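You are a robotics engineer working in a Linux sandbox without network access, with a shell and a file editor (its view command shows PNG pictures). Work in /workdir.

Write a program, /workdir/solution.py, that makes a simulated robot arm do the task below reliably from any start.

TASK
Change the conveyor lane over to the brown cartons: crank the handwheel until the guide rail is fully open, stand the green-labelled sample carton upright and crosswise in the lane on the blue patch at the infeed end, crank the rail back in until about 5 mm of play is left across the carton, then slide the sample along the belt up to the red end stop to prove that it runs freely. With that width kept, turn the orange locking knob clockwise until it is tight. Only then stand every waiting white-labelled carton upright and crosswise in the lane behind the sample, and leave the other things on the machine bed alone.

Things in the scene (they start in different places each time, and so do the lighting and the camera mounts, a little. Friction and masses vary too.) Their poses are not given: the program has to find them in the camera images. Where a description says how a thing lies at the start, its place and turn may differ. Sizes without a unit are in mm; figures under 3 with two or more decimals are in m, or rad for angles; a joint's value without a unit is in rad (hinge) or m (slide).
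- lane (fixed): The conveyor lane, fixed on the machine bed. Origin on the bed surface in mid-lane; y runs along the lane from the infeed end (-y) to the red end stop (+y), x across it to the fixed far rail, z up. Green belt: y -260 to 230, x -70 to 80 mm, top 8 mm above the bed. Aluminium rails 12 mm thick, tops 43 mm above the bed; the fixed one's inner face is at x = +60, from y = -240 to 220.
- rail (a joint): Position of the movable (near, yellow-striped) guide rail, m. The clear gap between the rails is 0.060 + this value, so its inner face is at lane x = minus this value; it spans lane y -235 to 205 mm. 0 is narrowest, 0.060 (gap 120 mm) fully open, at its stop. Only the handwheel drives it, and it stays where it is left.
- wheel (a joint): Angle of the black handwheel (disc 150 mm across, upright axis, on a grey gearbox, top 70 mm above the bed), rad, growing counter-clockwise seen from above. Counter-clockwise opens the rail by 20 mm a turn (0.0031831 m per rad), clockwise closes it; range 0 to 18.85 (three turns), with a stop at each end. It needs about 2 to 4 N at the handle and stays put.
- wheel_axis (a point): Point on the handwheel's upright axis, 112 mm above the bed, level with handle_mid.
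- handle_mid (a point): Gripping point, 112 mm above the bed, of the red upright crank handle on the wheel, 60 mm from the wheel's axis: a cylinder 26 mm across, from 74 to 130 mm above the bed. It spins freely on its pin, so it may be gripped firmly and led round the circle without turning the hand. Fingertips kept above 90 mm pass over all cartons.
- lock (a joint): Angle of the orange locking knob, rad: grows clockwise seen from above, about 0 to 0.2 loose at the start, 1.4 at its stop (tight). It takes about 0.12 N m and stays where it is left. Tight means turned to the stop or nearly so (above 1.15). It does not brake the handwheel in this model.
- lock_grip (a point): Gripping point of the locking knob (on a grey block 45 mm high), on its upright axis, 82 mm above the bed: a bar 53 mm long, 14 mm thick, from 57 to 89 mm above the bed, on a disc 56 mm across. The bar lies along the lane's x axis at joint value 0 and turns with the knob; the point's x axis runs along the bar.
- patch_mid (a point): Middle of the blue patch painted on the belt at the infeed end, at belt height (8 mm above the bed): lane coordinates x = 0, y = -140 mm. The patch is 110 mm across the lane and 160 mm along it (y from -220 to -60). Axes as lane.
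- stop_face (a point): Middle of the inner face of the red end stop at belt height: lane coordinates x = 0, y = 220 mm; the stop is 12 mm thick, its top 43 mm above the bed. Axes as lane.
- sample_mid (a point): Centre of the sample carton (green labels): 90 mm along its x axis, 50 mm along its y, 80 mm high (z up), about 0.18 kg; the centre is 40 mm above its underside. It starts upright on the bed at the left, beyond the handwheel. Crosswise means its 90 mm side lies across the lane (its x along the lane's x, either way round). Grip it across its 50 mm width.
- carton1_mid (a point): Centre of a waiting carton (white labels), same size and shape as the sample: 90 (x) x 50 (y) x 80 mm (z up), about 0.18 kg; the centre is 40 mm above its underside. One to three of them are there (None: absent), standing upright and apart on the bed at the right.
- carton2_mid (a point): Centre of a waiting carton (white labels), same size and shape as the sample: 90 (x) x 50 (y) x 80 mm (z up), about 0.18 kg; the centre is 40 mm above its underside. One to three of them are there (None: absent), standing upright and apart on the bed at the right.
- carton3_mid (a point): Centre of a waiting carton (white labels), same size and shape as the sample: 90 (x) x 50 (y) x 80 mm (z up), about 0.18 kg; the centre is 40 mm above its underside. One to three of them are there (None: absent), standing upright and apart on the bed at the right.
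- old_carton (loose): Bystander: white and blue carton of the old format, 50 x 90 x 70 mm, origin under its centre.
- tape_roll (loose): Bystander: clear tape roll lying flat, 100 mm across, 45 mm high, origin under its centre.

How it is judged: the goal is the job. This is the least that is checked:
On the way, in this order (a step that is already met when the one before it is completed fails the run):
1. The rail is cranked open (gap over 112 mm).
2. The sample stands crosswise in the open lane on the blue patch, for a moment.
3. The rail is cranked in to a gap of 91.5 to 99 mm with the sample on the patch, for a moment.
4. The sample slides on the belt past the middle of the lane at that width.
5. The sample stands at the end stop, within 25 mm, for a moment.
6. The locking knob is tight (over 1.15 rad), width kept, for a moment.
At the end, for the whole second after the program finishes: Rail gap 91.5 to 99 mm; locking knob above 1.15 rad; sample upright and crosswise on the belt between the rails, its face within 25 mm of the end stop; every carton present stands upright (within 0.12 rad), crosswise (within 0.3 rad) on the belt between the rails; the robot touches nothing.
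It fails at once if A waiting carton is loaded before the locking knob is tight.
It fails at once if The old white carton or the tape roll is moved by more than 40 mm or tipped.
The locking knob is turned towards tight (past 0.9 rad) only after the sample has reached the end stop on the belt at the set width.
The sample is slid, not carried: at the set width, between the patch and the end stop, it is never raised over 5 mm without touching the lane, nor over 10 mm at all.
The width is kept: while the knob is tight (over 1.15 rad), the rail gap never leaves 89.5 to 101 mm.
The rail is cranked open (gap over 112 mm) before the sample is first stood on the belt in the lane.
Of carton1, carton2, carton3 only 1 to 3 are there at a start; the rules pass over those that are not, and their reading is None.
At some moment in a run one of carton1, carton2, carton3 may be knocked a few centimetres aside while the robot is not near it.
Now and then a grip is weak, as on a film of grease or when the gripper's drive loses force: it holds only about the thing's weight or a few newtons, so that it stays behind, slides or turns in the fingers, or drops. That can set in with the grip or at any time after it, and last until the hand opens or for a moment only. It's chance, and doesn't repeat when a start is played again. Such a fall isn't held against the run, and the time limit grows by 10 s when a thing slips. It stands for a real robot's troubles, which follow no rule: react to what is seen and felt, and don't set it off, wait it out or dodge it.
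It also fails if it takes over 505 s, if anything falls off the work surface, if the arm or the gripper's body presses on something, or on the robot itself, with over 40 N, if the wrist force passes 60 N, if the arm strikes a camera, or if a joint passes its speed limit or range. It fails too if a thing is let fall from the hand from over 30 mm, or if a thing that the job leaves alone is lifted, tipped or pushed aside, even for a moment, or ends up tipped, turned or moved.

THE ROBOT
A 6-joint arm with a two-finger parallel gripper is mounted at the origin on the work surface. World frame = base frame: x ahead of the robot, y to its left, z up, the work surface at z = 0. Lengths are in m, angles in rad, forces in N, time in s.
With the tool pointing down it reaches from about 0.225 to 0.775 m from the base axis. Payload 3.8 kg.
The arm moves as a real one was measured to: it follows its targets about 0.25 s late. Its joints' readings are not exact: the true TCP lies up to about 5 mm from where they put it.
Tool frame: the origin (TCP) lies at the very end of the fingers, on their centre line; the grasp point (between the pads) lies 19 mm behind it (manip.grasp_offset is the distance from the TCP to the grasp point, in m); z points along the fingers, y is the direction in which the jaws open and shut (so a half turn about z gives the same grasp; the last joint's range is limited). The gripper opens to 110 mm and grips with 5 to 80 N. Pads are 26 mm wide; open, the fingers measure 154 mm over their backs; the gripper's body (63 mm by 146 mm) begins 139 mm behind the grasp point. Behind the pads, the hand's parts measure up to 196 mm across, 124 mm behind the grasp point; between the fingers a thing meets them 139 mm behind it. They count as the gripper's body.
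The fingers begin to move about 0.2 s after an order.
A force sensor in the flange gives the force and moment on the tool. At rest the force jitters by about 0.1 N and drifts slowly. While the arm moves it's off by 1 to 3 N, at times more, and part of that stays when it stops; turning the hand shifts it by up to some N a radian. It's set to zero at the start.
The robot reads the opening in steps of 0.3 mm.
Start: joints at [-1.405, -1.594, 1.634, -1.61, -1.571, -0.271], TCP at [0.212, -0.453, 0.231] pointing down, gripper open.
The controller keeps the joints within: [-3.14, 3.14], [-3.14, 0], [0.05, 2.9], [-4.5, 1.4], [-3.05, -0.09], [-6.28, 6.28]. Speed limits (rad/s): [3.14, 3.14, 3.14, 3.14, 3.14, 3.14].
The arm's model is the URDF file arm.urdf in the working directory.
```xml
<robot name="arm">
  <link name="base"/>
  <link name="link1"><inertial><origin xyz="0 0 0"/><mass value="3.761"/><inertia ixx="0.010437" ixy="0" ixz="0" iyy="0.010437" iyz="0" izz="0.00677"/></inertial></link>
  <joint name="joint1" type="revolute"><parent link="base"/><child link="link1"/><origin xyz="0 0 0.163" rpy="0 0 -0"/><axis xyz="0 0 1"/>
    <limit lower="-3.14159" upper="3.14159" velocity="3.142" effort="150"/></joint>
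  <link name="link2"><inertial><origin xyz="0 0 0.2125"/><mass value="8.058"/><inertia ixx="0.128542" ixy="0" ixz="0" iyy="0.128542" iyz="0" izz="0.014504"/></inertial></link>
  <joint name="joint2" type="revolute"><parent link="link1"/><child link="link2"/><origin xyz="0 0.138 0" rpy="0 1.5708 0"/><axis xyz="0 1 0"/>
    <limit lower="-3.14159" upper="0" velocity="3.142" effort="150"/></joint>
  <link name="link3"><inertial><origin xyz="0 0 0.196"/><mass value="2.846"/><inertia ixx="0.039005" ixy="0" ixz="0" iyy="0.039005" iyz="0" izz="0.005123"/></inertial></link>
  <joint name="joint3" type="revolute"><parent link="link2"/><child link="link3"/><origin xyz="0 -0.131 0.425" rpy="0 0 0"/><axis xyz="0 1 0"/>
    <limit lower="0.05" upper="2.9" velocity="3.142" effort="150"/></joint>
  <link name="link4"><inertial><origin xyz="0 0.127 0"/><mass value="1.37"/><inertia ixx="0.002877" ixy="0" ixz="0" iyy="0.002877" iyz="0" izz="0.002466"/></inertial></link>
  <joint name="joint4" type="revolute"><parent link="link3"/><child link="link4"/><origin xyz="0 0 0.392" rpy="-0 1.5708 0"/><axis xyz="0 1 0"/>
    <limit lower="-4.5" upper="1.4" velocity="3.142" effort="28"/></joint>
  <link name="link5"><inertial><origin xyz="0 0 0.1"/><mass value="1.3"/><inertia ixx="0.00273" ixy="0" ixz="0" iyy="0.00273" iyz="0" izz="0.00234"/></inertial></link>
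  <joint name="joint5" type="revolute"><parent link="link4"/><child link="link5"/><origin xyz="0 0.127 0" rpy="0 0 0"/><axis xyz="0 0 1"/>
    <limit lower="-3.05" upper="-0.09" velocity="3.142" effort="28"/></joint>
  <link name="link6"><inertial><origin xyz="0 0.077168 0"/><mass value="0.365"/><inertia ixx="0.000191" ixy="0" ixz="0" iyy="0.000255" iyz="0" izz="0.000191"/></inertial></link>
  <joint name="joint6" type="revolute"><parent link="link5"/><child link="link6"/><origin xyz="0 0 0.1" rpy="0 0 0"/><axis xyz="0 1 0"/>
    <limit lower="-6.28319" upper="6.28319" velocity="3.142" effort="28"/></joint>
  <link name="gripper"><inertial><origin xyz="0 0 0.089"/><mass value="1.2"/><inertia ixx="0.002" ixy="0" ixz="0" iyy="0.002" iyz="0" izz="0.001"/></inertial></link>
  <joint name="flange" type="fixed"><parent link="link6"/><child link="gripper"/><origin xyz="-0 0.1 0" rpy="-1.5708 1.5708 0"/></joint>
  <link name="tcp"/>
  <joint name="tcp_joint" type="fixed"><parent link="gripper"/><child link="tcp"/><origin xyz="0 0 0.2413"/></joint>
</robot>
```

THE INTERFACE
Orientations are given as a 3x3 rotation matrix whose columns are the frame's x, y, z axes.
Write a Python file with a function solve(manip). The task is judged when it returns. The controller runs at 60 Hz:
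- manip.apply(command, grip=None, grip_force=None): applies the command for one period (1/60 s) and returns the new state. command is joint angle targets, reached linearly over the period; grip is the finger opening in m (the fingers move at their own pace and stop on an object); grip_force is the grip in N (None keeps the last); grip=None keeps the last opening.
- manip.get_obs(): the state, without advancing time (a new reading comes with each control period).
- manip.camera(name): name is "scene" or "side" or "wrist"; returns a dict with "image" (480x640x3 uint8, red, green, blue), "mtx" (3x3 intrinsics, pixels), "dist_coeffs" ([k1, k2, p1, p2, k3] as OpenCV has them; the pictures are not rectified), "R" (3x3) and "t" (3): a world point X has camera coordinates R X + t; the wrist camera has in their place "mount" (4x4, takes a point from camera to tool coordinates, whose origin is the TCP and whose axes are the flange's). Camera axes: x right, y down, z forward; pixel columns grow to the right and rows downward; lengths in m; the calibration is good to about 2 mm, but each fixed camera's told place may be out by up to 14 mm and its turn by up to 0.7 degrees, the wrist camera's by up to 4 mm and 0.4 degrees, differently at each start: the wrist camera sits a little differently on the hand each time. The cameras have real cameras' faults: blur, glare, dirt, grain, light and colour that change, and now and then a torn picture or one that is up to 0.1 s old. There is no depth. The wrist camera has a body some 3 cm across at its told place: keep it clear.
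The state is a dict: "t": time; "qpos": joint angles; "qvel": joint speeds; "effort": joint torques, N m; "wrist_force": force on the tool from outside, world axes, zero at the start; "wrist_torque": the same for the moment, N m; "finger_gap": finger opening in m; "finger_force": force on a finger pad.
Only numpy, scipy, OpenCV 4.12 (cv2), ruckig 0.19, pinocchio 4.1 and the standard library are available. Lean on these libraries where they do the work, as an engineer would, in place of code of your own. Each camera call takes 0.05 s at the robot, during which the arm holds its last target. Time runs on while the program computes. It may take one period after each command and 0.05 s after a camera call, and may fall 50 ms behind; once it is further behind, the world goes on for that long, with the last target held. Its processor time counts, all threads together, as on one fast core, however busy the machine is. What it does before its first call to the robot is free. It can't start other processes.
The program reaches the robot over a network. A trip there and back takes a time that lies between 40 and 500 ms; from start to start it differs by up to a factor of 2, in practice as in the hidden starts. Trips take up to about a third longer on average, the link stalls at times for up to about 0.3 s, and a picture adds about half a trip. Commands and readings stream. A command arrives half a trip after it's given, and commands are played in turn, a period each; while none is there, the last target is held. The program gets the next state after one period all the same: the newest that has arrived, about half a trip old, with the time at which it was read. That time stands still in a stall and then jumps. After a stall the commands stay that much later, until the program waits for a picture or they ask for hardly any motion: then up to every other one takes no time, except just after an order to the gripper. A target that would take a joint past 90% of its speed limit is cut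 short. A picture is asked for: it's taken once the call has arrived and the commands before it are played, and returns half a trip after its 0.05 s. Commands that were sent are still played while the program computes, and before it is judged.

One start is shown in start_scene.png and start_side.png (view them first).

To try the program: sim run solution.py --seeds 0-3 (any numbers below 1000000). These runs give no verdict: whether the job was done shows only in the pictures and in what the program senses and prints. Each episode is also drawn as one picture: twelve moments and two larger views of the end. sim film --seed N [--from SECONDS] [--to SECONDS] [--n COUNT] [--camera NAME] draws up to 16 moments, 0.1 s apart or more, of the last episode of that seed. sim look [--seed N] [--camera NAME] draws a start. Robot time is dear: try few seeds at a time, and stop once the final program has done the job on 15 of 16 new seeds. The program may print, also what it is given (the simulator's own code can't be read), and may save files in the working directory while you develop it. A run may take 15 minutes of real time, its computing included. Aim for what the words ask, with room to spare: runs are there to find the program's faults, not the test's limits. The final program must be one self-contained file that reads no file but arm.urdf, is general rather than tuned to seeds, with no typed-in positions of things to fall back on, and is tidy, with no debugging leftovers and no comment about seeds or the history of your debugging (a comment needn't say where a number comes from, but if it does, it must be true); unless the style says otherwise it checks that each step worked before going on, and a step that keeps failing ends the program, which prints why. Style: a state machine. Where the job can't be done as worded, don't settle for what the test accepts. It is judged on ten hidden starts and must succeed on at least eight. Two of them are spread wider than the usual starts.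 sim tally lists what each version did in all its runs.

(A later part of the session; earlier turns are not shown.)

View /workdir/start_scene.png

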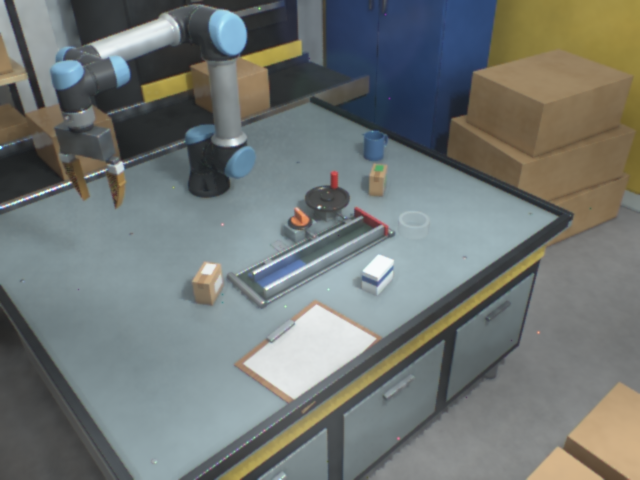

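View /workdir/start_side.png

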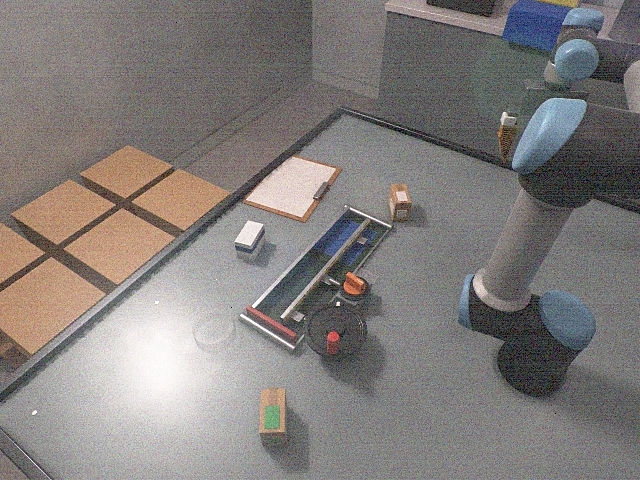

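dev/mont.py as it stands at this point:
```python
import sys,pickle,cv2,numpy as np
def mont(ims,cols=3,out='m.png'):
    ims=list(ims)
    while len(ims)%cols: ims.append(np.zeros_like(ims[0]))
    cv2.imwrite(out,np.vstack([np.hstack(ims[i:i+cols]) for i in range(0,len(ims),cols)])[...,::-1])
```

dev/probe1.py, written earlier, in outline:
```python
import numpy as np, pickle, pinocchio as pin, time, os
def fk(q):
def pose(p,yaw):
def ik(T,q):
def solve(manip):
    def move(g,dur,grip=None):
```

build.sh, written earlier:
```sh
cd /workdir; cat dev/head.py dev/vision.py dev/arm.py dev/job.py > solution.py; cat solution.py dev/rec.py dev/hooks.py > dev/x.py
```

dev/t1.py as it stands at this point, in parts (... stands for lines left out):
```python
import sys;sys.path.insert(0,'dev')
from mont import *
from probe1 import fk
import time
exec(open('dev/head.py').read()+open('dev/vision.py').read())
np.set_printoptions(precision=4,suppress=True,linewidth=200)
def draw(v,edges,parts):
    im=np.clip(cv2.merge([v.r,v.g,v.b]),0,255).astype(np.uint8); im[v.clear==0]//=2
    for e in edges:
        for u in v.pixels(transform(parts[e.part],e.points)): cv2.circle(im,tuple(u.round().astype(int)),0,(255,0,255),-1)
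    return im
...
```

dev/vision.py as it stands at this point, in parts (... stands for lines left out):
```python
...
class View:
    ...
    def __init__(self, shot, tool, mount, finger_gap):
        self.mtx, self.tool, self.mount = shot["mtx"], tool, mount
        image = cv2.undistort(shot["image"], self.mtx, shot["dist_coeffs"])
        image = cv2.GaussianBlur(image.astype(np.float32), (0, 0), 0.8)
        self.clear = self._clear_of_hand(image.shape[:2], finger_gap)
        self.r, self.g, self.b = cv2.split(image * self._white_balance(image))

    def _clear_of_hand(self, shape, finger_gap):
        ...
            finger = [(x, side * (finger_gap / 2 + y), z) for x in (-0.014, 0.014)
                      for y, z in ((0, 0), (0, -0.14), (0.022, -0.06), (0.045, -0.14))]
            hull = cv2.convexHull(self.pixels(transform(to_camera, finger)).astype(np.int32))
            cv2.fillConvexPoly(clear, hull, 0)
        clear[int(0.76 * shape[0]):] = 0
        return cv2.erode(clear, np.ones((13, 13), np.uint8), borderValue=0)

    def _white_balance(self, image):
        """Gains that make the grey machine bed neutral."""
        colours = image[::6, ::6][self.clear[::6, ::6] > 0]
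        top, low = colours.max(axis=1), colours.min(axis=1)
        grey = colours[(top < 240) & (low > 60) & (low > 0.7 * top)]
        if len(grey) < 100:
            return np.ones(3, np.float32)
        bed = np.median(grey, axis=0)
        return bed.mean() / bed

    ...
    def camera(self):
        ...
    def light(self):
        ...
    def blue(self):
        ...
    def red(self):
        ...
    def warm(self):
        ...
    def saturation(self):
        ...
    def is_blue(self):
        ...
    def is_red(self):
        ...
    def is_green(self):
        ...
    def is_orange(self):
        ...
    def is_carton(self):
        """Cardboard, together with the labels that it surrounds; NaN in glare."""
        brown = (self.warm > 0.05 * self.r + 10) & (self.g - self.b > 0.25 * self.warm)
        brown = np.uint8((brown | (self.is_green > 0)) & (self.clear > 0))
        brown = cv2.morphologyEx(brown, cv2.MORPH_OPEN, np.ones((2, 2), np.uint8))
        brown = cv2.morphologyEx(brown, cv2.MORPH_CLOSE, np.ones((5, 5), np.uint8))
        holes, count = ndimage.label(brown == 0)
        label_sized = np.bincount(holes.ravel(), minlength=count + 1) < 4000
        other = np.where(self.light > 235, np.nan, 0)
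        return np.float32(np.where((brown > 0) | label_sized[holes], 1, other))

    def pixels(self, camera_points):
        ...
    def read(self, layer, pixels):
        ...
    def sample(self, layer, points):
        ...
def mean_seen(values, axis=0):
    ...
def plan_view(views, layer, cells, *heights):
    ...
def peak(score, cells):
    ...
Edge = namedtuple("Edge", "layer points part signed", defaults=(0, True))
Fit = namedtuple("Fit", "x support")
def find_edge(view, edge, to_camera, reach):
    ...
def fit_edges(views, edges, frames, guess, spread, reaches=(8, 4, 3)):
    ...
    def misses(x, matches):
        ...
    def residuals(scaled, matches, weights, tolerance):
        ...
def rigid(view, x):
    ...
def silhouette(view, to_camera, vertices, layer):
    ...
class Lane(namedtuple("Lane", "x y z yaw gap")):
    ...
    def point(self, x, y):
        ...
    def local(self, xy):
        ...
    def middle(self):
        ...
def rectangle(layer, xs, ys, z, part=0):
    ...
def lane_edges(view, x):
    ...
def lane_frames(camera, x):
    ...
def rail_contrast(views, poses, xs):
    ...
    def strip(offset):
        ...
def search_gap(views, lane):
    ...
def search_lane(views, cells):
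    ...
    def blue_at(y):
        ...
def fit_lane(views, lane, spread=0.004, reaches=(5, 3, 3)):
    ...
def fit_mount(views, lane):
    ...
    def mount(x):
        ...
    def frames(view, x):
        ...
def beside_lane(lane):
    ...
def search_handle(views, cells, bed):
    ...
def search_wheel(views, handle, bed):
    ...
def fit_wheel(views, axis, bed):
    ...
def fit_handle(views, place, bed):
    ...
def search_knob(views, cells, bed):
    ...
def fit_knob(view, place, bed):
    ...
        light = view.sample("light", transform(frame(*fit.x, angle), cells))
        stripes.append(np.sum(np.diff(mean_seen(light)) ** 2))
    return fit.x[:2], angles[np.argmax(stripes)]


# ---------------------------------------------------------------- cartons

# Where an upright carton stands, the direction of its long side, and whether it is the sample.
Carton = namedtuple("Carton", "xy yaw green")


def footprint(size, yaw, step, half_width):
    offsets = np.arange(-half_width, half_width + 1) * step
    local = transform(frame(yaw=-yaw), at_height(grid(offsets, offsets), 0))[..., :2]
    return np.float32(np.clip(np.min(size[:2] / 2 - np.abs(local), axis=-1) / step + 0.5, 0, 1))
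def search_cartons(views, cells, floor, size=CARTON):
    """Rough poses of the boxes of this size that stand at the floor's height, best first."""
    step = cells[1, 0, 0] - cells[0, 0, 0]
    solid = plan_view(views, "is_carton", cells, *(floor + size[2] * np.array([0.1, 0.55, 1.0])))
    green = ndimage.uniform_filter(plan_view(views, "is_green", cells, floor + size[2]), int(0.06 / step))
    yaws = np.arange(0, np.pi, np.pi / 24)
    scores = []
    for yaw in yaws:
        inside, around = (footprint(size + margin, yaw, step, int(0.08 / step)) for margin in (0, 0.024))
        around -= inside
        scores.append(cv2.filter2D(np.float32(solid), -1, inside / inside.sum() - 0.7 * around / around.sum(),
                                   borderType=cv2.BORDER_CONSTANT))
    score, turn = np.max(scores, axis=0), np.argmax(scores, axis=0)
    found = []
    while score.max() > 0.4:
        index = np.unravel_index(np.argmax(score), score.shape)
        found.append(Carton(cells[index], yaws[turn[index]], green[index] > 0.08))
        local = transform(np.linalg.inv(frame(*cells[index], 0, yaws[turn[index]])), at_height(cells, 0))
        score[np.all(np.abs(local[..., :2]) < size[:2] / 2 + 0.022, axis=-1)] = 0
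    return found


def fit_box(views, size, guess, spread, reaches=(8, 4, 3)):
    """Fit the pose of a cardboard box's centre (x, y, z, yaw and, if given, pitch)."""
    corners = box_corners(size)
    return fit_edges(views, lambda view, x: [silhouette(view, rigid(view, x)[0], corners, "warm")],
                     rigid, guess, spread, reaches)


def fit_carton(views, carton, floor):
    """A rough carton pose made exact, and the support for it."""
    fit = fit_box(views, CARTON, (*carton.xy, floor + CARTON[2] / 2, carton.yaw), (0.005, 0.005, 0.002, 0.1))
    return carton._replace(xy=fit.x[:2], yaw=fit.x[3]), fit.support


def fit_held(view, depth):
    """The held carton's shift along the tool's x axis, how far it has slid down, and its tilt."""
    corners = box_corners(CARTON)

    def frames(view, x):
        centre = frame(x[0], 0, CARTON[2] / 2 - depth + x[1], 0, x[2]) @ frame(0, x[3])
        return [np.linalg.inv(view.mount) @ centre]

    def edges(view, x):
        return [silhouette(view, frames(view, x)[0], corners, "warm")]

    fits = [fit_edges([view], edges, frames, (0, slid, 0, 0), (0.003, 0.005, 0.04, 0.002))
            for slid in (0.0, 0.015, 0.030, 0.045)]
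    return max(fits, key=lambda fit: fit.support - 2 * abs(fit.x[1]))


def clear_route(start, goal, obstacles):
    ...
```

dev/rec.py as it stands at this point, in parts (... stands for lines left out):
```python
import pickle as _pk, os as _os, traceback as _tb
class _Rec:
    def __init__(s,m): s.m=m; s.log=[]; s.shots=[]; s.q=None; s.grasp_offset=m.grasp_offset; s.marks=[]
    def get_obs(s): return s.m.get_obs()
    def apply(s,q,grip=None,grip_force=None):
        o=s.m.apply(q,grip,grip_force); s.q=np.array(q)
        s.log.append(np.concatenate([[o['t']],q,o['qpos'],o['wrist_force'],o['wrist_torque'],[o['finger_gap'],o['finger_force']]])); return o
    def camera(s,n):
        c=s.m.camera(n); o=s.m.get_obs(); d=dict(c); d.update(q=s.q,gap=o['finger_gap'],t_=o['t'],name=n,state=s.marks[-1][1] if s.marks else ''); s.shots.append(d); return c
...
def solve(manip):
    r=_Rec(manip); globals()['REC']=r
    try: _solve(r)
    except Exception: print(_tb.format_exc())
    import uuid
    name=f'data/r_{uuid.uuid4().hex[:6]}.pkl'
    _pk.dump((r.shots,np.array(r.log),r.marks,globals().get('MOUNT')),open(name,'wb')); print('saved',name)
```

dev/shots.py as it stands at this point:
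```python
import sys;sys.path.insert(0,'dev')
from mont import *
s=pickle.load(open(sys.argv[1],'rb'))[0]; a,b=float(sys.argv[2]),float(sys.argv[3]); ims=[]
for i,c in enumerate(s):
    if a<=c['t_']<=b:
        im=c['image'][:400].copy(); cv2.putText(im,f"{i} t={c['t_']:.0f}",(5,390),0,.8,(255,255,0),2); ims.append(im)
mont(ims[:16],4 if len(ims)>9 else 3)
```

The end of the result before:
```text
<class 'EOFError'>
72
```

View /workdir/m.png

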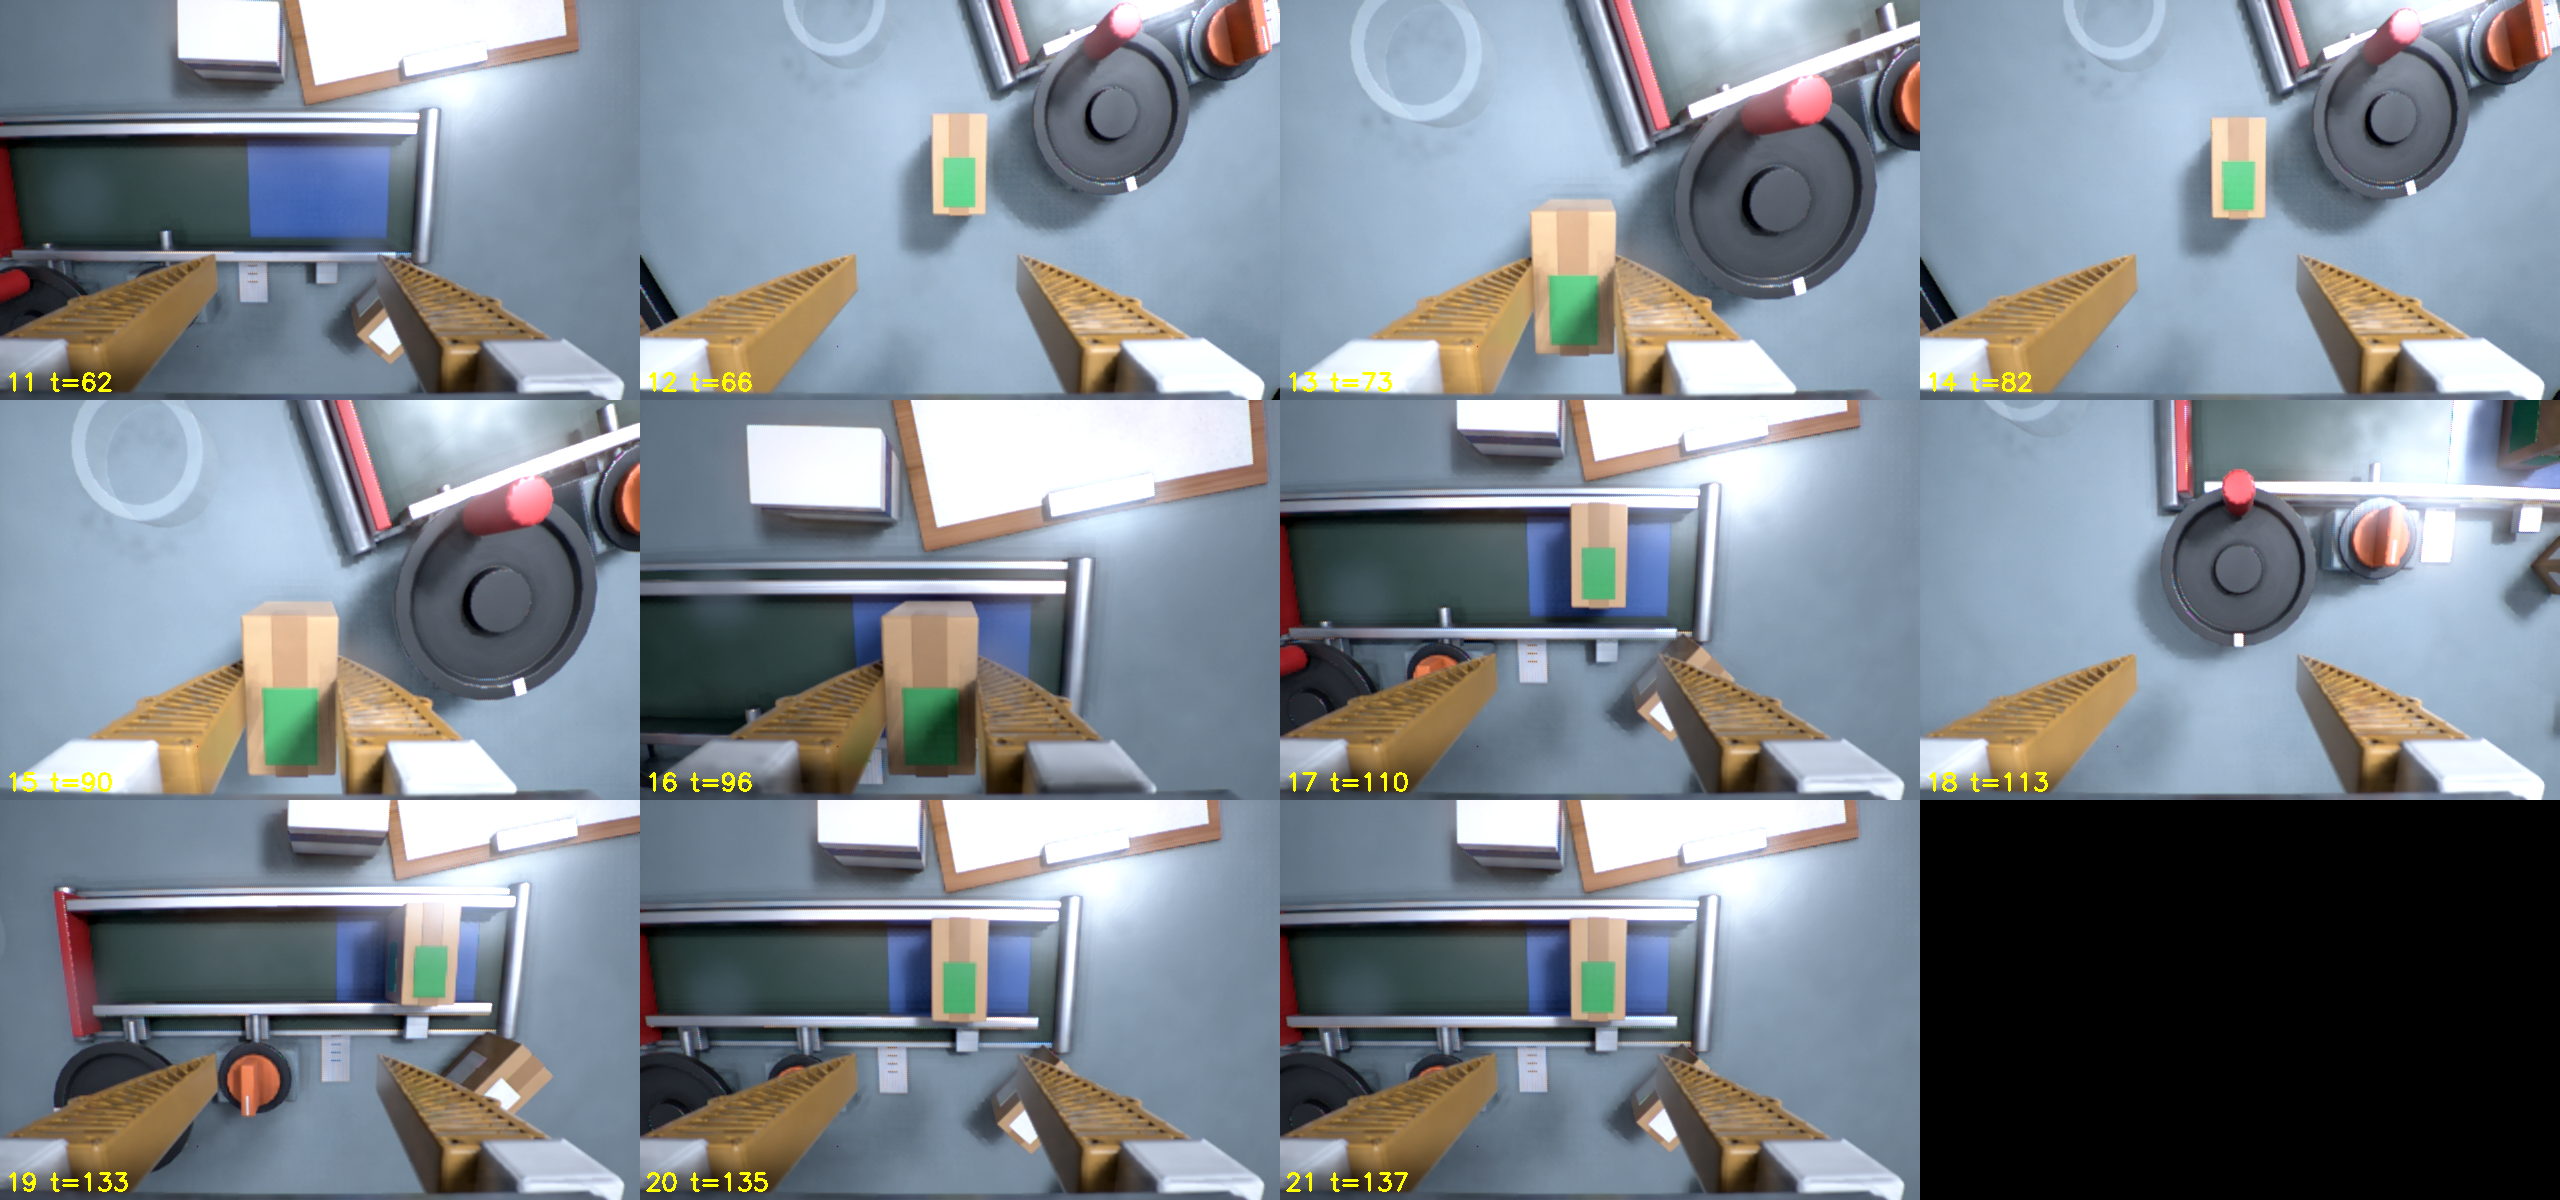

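```bash
cd /workdir; cat > dev/off.py <<'E'
import sys,glob,time;sys.path.insert(0,'dev')
from mont import *
from probe1 import fk
exec(open('solution.py').read())
np.set_printoptions(precision=4,suppress=True,linewidth=200)
def load(name):
    s=pickle.load(open(f'data/r_{name}.pkl','rb'))[0]
    for c in s:
        if c['image'].ndim==1: c['image']=cv2.imdecode(c['image'],1)
    V=[View(c,fk(c['q']),c['mount'],c['gap']) for c in s]
    lane=fit_lane(V[:5],search_lane(V[:5],WORKSPACE),.01,(10,6,3))
    m,lane2=fit_mount(V[5:9],lane)
    V=V[:9]+[View(c,fk(c['q']),m,c['gap']) for c in s[9:]]
    return s,V,lane,lane2
def rgb(v): return np.clip(cv2.merge([v.r,v.g,v.b]),0,255).astype(np.uint8)
def show(v,P,e,reach=3,k=5):
    uv=v.pixels(transform(P,e.points)); c=uv.mean(0).round().astype(int); o=np.clip(c-64,0,[640-128,480-128])
    im=cv2.resize(rgb(v)[o[1]:o[1]+128,o[0]:o[0]+128],None,fx=k,fy=k,interpolation=cv2.INTER_CUBIC)
    f=lambda u:tuple(((u-o+.5)*k-.5).round().astype(int))
    for u in uv: cv2.circle(im,f(u),1,(255,0,255),-1)
    for u in find_edge(v,e,P,reach)[2]: cv2.circle(im,f(u),1,(0,0,0),-1)
    return im
E
cat > dev/t3.py <<'E'
from off import *
s,V,l0,lane=load('s15'); ims=[]
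for i in (17,20):
    v=V[i]; lane=fit_lane([v],search_gap([v],lane))
    for x0 in (.0115,.016,.02):
        f=fit_box([v],CARTON,(*lane.point(x0,-.14),lane.z+.048,lane.yaw),(.005,.005,.002,.1)); print(lane.local(f.x[:2]),f.x[2]-lane.z,f.support)
        P=rigid(v,f.x)[0]; ims.append(show(v,P,silhouette(v,P,box_corners(CARTON),'warm')))
mont(ims,3)
E
python3 dev/t3.py
```

View /workdir/m.png

```text
[ 0.0115 -0.1405] 0.04637707205156193 0.9891304347826086
[ 0.0162 -0.1406] 0.04847099649061007 0.7934782608695652
[ 0.0162 -0.1406] 0.04839272829646091 0.7934782608695652
[ 0.0112 -0.1402] 0.046469184168235984 1.0
[ 0.0192 -0.1403] 0.04825470529930716 0.782608695652174
[ 0.0192 -0.1403] 0.04817425892417638 0.7717391304347826
```

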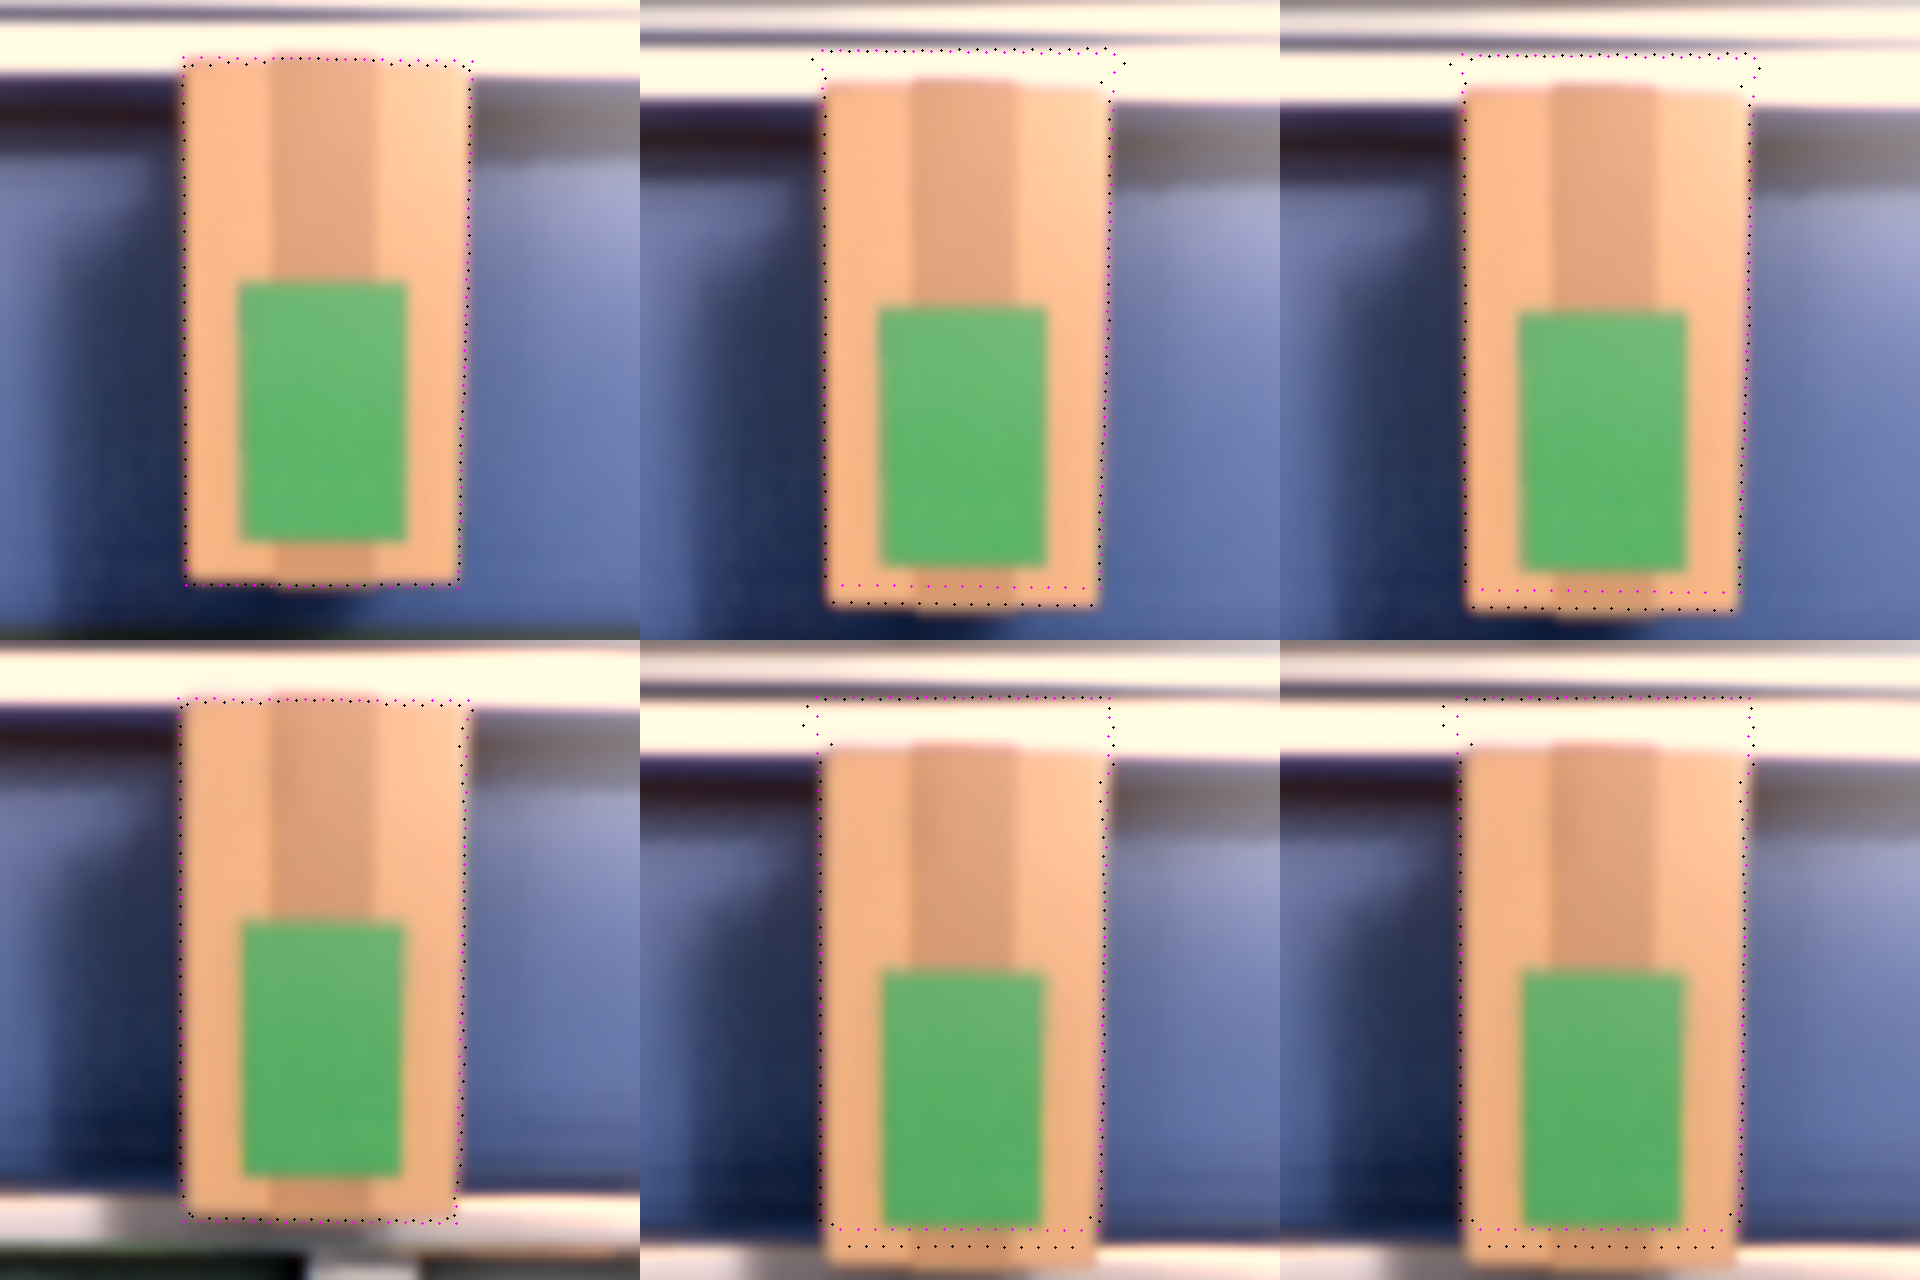

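```bash
cd /workdir; python3 - <<'E'
s=open('dev/vision.py').read()
s=s.replace('''cv2.split(image * self._white_balance(image))''','''cv2.split(self._white_balanced(image))''')
a=s.index("    def _white_balance"); b=s.index("    @property\n    def camera")
s=s[:a]+'''    def _white_balanced(self, image):
        """Take out half the grey bed's tint (the rest may be its paint); clipped white stays white."""
        colours = image[::6, ::6][self.clear[::6, ::6] > 0]
        top, low = colours.max(axis=1), colours.min(axis=1)
        grey = colours[(top < 240) & (low > 60) & (low > 0.7 * top)]
        if len(grey) < 100:
            return image
        bed = np.median(grey, axis=0)
        unclipped = np.clip((255 - image.min(axis=2, keepdims=True)) / 40, 0, 1)
        return image * (1 + unclipped * (np.sqrt(bed.mean() / bed) - 1))

'''+s[b:]
s=s.replace("self.warm > 0.05 * self.r + 10) & (self.g - self.b > 0.25 * self.warm)","self.warm > 0.08 * self.r + 10) & (np.abs(self.r - 2 * self.g + self.b) < 0.55 * self.warm)")
s=s.replace('''# Where an upright carton stands, the direction of its long side, and whether it is the sample.
Carton = namedtuple("Carton", "xy yaw green")''','''# A carton's centre, the direction of its long side, and whether it is the sample.
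Carton = namedtuple("Carton", "xy z yaw green")''')
s=s.replace("Carton(cells[index], yaws","Carton(cells[index], floor + size[2] / 2, yaws")
a=s.index("def fit_box"); b=s.index("def fit_held")
s=s[:a]+'''def fit_carton(views, carton, size=CARTON):
    """A rough carton pose made exact, and the support for it."""
    corners = box_corners(size)
    fits = [fit_edges(views, lambda view, x: [silhouette(view, rigid(view, x)[0], corners, "warm")], rigid,
                      (*(carton.xy + shift * heading(carton.yaw)), carton.z, carton.yaw),
                      (0.005, 0.005, 0.004, 0.1)) for shift in (0, -0.005, 0.005)]
    (x, y, z, yaw), support = max(fits, key=lambda fit: fit.support)
    return carton._replace(xy=np.array([x, y]), z=z, yaw=yaw), support


'''+s[b:]
open('dev/vision.py','w').write(s)
r=open('dev/rec.py').read()
r=r.replace("    import uuid\n","    import uuid\n    for d in r.shots: d['image']=cv2.imencode('.jpg',d['image'],[cv2.IMWRITE_JPEG_QUALITY,98,cv2.IMWRITE_JPEG_SAMPLING_FACTOR,cv2.IMWRITE_JPEG_SAMPLING_FACTOR_444])[1].ravel()\n")
open('dev/rec.py','w').write(r)
r=open('dev/shots.py').read()
r=r.replace("im=c['image'][:400]","im=(c['image'] if c['image'].ndim>1 else cv2.imdecode(c['image'],1))[:400]")
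open('dev/shots.py','w').write(r)
E
sh dev/build.sh; cat > dev/t4.py <<'E'
from off import *
ims=[]
for n in sys.argv[1:]:
    s,V,l0,lane=load(n); t=time.time()
    C=search_cartons(V[:5],WORKSPACE,l0.z)
    print(n,np.array(lane))
    for c in C:
        c2,sup=fit_carton(V[:5],c); print('   ',l0.local(c2.xy),'r',np.linalg.norm(c2.xy).round(2),round(c2.z-l0.z,4),c.green,round(sup,2))
    print('   t',time.time()-t)
    for i,(c,v) in enumerate(zip(s,V)):
        if i<9: continue
        if c['gap']<.06:
            f=fit_held(v,.055); print('  held',i,f.x,round(f.support,2))
        elif v.tool[2,3]<.25:
            xy=v.camera[:2,3]
            for k in search_cartons([v],grid_around(xy,.16,.003),lane.z):
                c2,sup=fit_carton([v],k)
                if np.linalg.norm(c2.xy-xy)<.03 or sup<.6: print('  close',i,lane.local(c2.xy),round(c2.z-lane.z,4),k.green,round(sup,2),'d',np.linalg.norm(c2.xy-xy).round(3))
    for v in V[1:3]:
        im=rgb(v); im[...,1]=np.where(v.is_carton>0,im[...,1]*.5,im[...,1]); ims.append(im[:380])
mont(ims,4)
E
python3 dev/t4.py s15 4085bb f57431 3f8041 6206a4 787fdb
```

View /workdir/m.png

```text
s15 [ 0.6355  0.0161  0.007  -0.055   0.0698]
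    [-0.137   0.3197] r 0.62 0.0426 True 0.71
    [-0.1665 -0.1981] r 0.49 0.041 False 0.72
    [-0.2706 -0.3043] r 0.44 0.0389 False 0.83
   t 0.3275728225708008
  close 12 [-0.1395  0.3207] 0.0398 True 1.0 d 0.003
  held 13 [ 0.0003  0.0243 -0.0103  0.0002] 1.0
  close 14 [-0.1394  0.321 ] 0.0409 True 1.0 d 0.0
  held 15 [-0.0001  0.003  -0.0059  0.0002] 1.0
  held 16 [-0.0003  0.0018 -0.0074  0.0001] 1.0
  close 17 [ 0.0111 -0.1402] 0.0463 True 1.0 d 0.011
  close 19 [ 0.0023 -0.1615] 0.0419 True 0.37 d 0.122
  close 20 [ 0.0115 -0.1407] 0.0465 True 0.93 d 0.002
  close 21 [ 0.0116 -0.1402] 0.0441 True 0.89 d 0.001
  close 22 [0.0113 0.1945] 0.046 True 0.88 d 0.026
  close 23 [-0.0979  0.0313] 0.0369 False 0.36 d 0.019
  close 27 [-0.1206 -0.2275] 0.0399 False 0.98 d 0.001
  held 28 [-0.0002  0.0016 -0.0065  0.0004] 0.99
  held 29 [-0.0003  0.0008 -0.0105  0.0002] 1.0
  close 30 [0.0122 0.0895] 0.0469 False 0.98 d 0.001
  close 31 [-0.2719 -0.3085] 0.0394 False 1.0 d 0.005
  held 32 [-0.0004  0.0034 -0.007   0.0004] 1.0
  held 33 [-0.0004  0.0016  0.0003  0.0002] 0.85
  close 34 [ 0.0121 -0.0048] 0.0467 False 1.0 d 0.0
  close 41 [ 0.0124 -0.004 ] 0.0436 False 0.93 d 0.001
  close 42 [0.012  0.0897] 0.0457 False 0.89 d 0.0
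  close 43 [-0.0185  0.0113] 0.04 False 0.58 d 0.131
  close 44 [0.0114 0.1948] 0.0448 True 0.95 d 0.001
  close 54 [ 0.0125 -0.0047] 0.0474 False 0.9 d 0.001
  close 55 [0.012 0.09 ] 0.046 False 0.89 d 0.0
  close 56 [0.0118 0.088 ] 0.0437 False 0.6 d 0.051
  close 56 [-0.0187  0.0114] 0.0399 False 0.56 d 0.132
  close 57 [0.012  0.0867] 0.0412 False 0.54 d 0.054
  close 57 [-0.0078  0.0105] 0.04 False 0.47 d 0.131
  close 58 [-0.0186  0.0292] 0.0382 False 0.36 d 0.12
  close 59 [0.0113 0.1947] 0.0433 True 0.84 d 0.001
4085bb [ 0.6318 -0.0668  0.0028 -0.0401  0.0687]
    [-0.2    -0.0691] r 0.44 0.0403 False 0.86
    [-0.1658  0.3593] r 0.56 0.0424 True 0.76
    [-0.2304 -0.2463] r 0.49 0.0409 False 0.74
   t 0.3266170024871826
  close 12 [-0.1669  0.3603] 0.0391 True 1.0 d 0.005
  held 13 [ 0.0009  0.0056 -0.0182  0.0003] 0.95
  held 14 [ 0.0002  0.0043 -0.014   0.0004] 1.0
  close 15 [ 0.0105 -0.1398] 0.0463 True 0.96 d 0.01
  close 18 [ 0.0112 -0.1402] 0.0458 True 1.0 d 0.001
  close 19 [0.011  0.1954] 0.0462 True 0.76 d 0.028
  close 20 [-0.1335  0.0235] 0.0394 False 0.28 d 0.02
  close 21 [-0.0996  0.019 ] 0.0394 False 0.33 d 0.019
  close 24 [-0.1857 -0.2561] 0.0391 False 1.0 d 0.0
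  held 25 [ 0.0004  0.0044 -0.0142 -0.    ] 1.0
  held 26 [ 0.0002  0.0024 -0.0198 -0.0001] 0.94
  close 27 [0.032  0.1785] 0.0393 True 0.32 d 0.09
  close 27 [0.0231 0.1035] 0.04 False 0.15 d 0.017
  close 28 [-0.2011 -0.0711] 0.0383 False 0.98 d 0.005
  held 29 [ 0.0002  0.0121 -0.0195  0.0003] 0.97
  close 30 [-0.2012 -0.0701] 0.0404 False 0.97 d 0.001
  held 31 [ 0.0004  0.0129 -0.0231  0.0004] 0.96
  close 32 [-0.2016 -0.0689] 0.0397 False 1.0 d 0.001
  held 33 [ 0.0003  0.0087 -0.0232  0.0002] 0.96
  close 34 [-0.2021 -0.0683] 0.0408 False 1.0 d 0.001
  held 35 [ 0.0003  0.0124 -0.0175  0.0003] 0.97
f57431 [ 0.5518  0.0204  0.002  -0.0596  0.0639]
    [-0.1496  0.3182] r 0.54 0.0399 True 0.81
    [-0.043  -0.3199] r 0.57 0.0442 False 0.89
    [-0.1669 -0.2967] r 0.45 0.0433 False 0.83
   t 0.31456494331359863
  close 12 [-0.1518  0.3186] 0.0399 True 1.0 d 0.005
  held 13 [ 0.0008  0.0039 -0.0156  0.0001] 1.0
  held 14 [ 0.0006  0.0039 -0.0104  0.0005] 1.0
  close 15 [ 0.0117 -0.1401] 0.0469 True 1.0 d 0.011
  close 18 [ 0.0122 -0.1403] 0.0459 True 1.0 d 0.0
  close 19 [0.0116 0.1958] 0.0489 True 0.78 d 0.028
  close 20 [-0.1069  0.0117] 0.0394 False 0.35 d 0.017
  close 21 [-0.1214  0.0337] 0.0402 False 0.3 d 0.007
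  close 24 [ 0.0097 -0.3039] 0.0409 False 1.0 d 0.001
  held 25 [ 0.0005  0.002  -0.0225  0.0005] 1.0
  held 26 [ 0.0003 -0.0012 -0.0049  0.0002] 0.92
  close 27 [0.0132 0.0892] 0.0481 False 0.88 d 0.001
  close 28 [-0.167  -0.3005] 0.0399 False 1.0 d 0.004
  held 29 [ 0.0004  0.003  -0.0155  0.0002] 1.0
  held 30 [ 0.0005  0.0003 -0.009   0.0001] 0.91
  close 31 [ 0.0127 -0.0052] 0.0467 False 0.96 d 0.001
3f8041 [ 0.5961 -0.036   0.006  -0.0312  0.0626]
    [-0.1729 -0.2279] r 0.49 0.0402 False 0.84
    [-0.0587  0.374 ] r 0.65 0.0404 True 0.84
    [-0.1475 -0.3646] r 0.59 0.044 False 0.89
   t 0.3168034553527832
  close 12 [-0.0594  0.3738] 0.038 True 1.0 d 0.004
  held 13 [ 0.0011  0.0037 -0.0138  0.0009] 1.0
  held 14 [ 0.0008  0.0012 -0.0113  0.0007] 1.0
  close 15 [ 0.0119 -0.1397] 0.0464 True 1.0 d 0.011
  close 15 [-0.1352 -0.1643] 0.0397 False 0.25 d 0.138
  close 18 [ 0.0125 -0.1402] 0.0452 True 1.0 d 0.001
  close 19 [0.0121 0.1962] 0.0463 True 0.77 d 0.028
  close 20 [-0.125   0.0282] 0.0393 False 0.24 d 0.014
  close 21 [-0.1161  0.022 ] 0.0403 False 0.38 d 0.008
  close 24 [-0.1599 -0.1622] 0.0385 False 1.0 d 0.0
  held 25 [ 0.0009  0.0029 -0.0125  0.0004] 1.0
  held 26 [ 0.0001  0.0002 -0.0312  0.0004] 0.92
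  close 27 [0.0124 0.09  ] 0.0449 False 0.95 d 0.0
  close 28 [-0.1472 -0.3649] 0.0391 False 1.0 d 0.002
  held 29 [ 0.0006  0.0026 -0.0155  0.001 ] 1.0
  held 30 [ 0.     -0.0001 -0.0324  0.0005] 0.91
  close 31 [ 0.0118 -0.0052] 0.0451 False 0.87 d 0.0
6206a4 [ 0.6357 -0.0171  0.0047 -0.0536  0.0699]
    [-0.0308 -0.3446] r 0.69 0.0414 False 0.87
    [-0.2531 -0.2406] r 0.44 0.0401 False 0.96
    [-0.1598 -0.3173] r 0.56 0.0406 False 0.77
    [-0.1363  0.3233] r 0.6 0.0391 True 0.75
   t 0.3670532703399658
  close 12 [-0.1396  0.3237] 0.0384 True 1.0 d 0.003
  held 13 [ 0.0004  0.0031 -0.0092  0.0005] 1.0
  held 14 [-0.0003  0.0022 -0.0177  0.0002] 1.0
  close 15 [ 0.0119 -0.1408] 0.0453 True 1.0 d 0.011
  close 18 [ 0.0126 -0.1412] 0.0454 True 1.0 d 0.0
  close 19 [0.0116 0.1949] 0.0475 True 0.78 d 0.027
  close 20 [-0.1296  0.0161] 0.0391 False 0.28 d 0.021
  close 21 [-0.1139  0.0154] 0.0397 False 0.45 d 0.014
  close 23 [-0.03   -0.3473] 0.0401 False 1.0 d 0.004
  close 23 [-0.1872 -0.2858] 0.0387 False 0.56 d 0.165
  held 24 [ 0.0005  0.0013 -0.0142  0.0003] 0.97
  held 25 [-0.0006  0.0002 -0.0209  0.0002] 0.99
  close 26 [0.0116 0.0893] 0.0464 False 1.0 d 0.001
  close 27 [-0.2264 -0.2469] 0.0394 False 0.24 d 0.097
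  close 28 [-0.1864 -0.2887] 0.0363 False 1.0 d 0.001
  held 29 [ 0.0003  0.0037 -0.0125  0.0008] 1.0
  held 30 [-0.0006  0.002  -0.0162  0.0004] 0.99
  close 31 [ 0.0116 -0.0058] 0.0453 False 1.0 d 0.0
  close 32 [-0.2542 -0.2428] 0.0371 False 1.0 d 0.002
  held 33 [ 0.0003  0.0038 -0.0124  0.0007] 1.0
  held 34 [-0.0004  0.0022 -0.0148  0.0004] 1.0
  close 35 [ 0.012  -0.1008] 0.0453 False 0.99 d 0.001
  close 39 [ 0.0125 -0.1002] 0.0447 False 0.98 d 0.001
  close 40 [ 0.0115 -0.0057] 0.0444 False 0.93 d 0.001
  close 41 [0.0122 0.0894] 0.0451 False 0.93 d 0.0
  close 41 [0.0109 0.1991] 0.0424 True 0.53 d 0.11
  close 42 [0.012  0.1943] 0.0424 True 0.86 d 0.0
787fdb [ 0.6262 -0.0148  0.0046  0.0424  0.071 ]
    [-0.2353 -0.1281] r 0.42 0.0385 False 1.0
    [-0.2578 -0.3576] r 0.54 0.0402 False 0.82
    [-0.16    0.3236] r 0.54 0.0411 True 0.86
   t 0.3323664665222168
  close 12 [-0.1613  0.3248] 0.0393 True 0.99 d 0.002
  held 13 [ 0.0007  0.0058 -0.0224  0.0002] 1.0
  held 14 [ 0.0005  0.0024 -0.0057  0.0001] 1.0
  close 15 [ 0.0119 -0.1402] 0.0458 True 1.0 d 0.011
  close 18 [ 0.0122 -0.1406] 0.0465 True 1.0 d 0.001
  close 19 [0.0121 0.1948] 0.0471 True 0.92 d 0.027
  close 20 [-0.0978  0.0244] 0.0393 False 0.34 d 0.02
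  close 21 [-0.1039  0.0144] 0.0388 False 0.33 d 0.019
  close 23 [-0.2356 -0.13  ] 0.0388 False 1.0 d 0.002
  held 24 [ 0.0004  0.0037 -0.0183  0.0003] 1.0
  held 25 [-0.0004  0.0033 -0.0287  0.0001] 1.0
  close 26 [0.0123 0.0895] 0.0479 False 0.93 d 0.001
  close 28 [-0.2891 -0.328 ] 0.0398 False 1.0 d 0.001
  held 29 [ 0.0016  0.0013 -0.0096 -0.0001] 0.96
  held 30 [ 0.0004  0.0003 -0.0132 -0.    ] 1.0
  close 31 [ 0.0122 -0.0052] 0.048 False 1.0 d 0.0
  close 35 [ 0.0127 -0.005 ] 0.047 False 0.93 d 0.0
  close 36 [0.0128 0.0899] 0.0467 False 0.89 d 0.001
  close 37 [0.0121 0.1954] 0.0459 True 0.92 d 0.001
```

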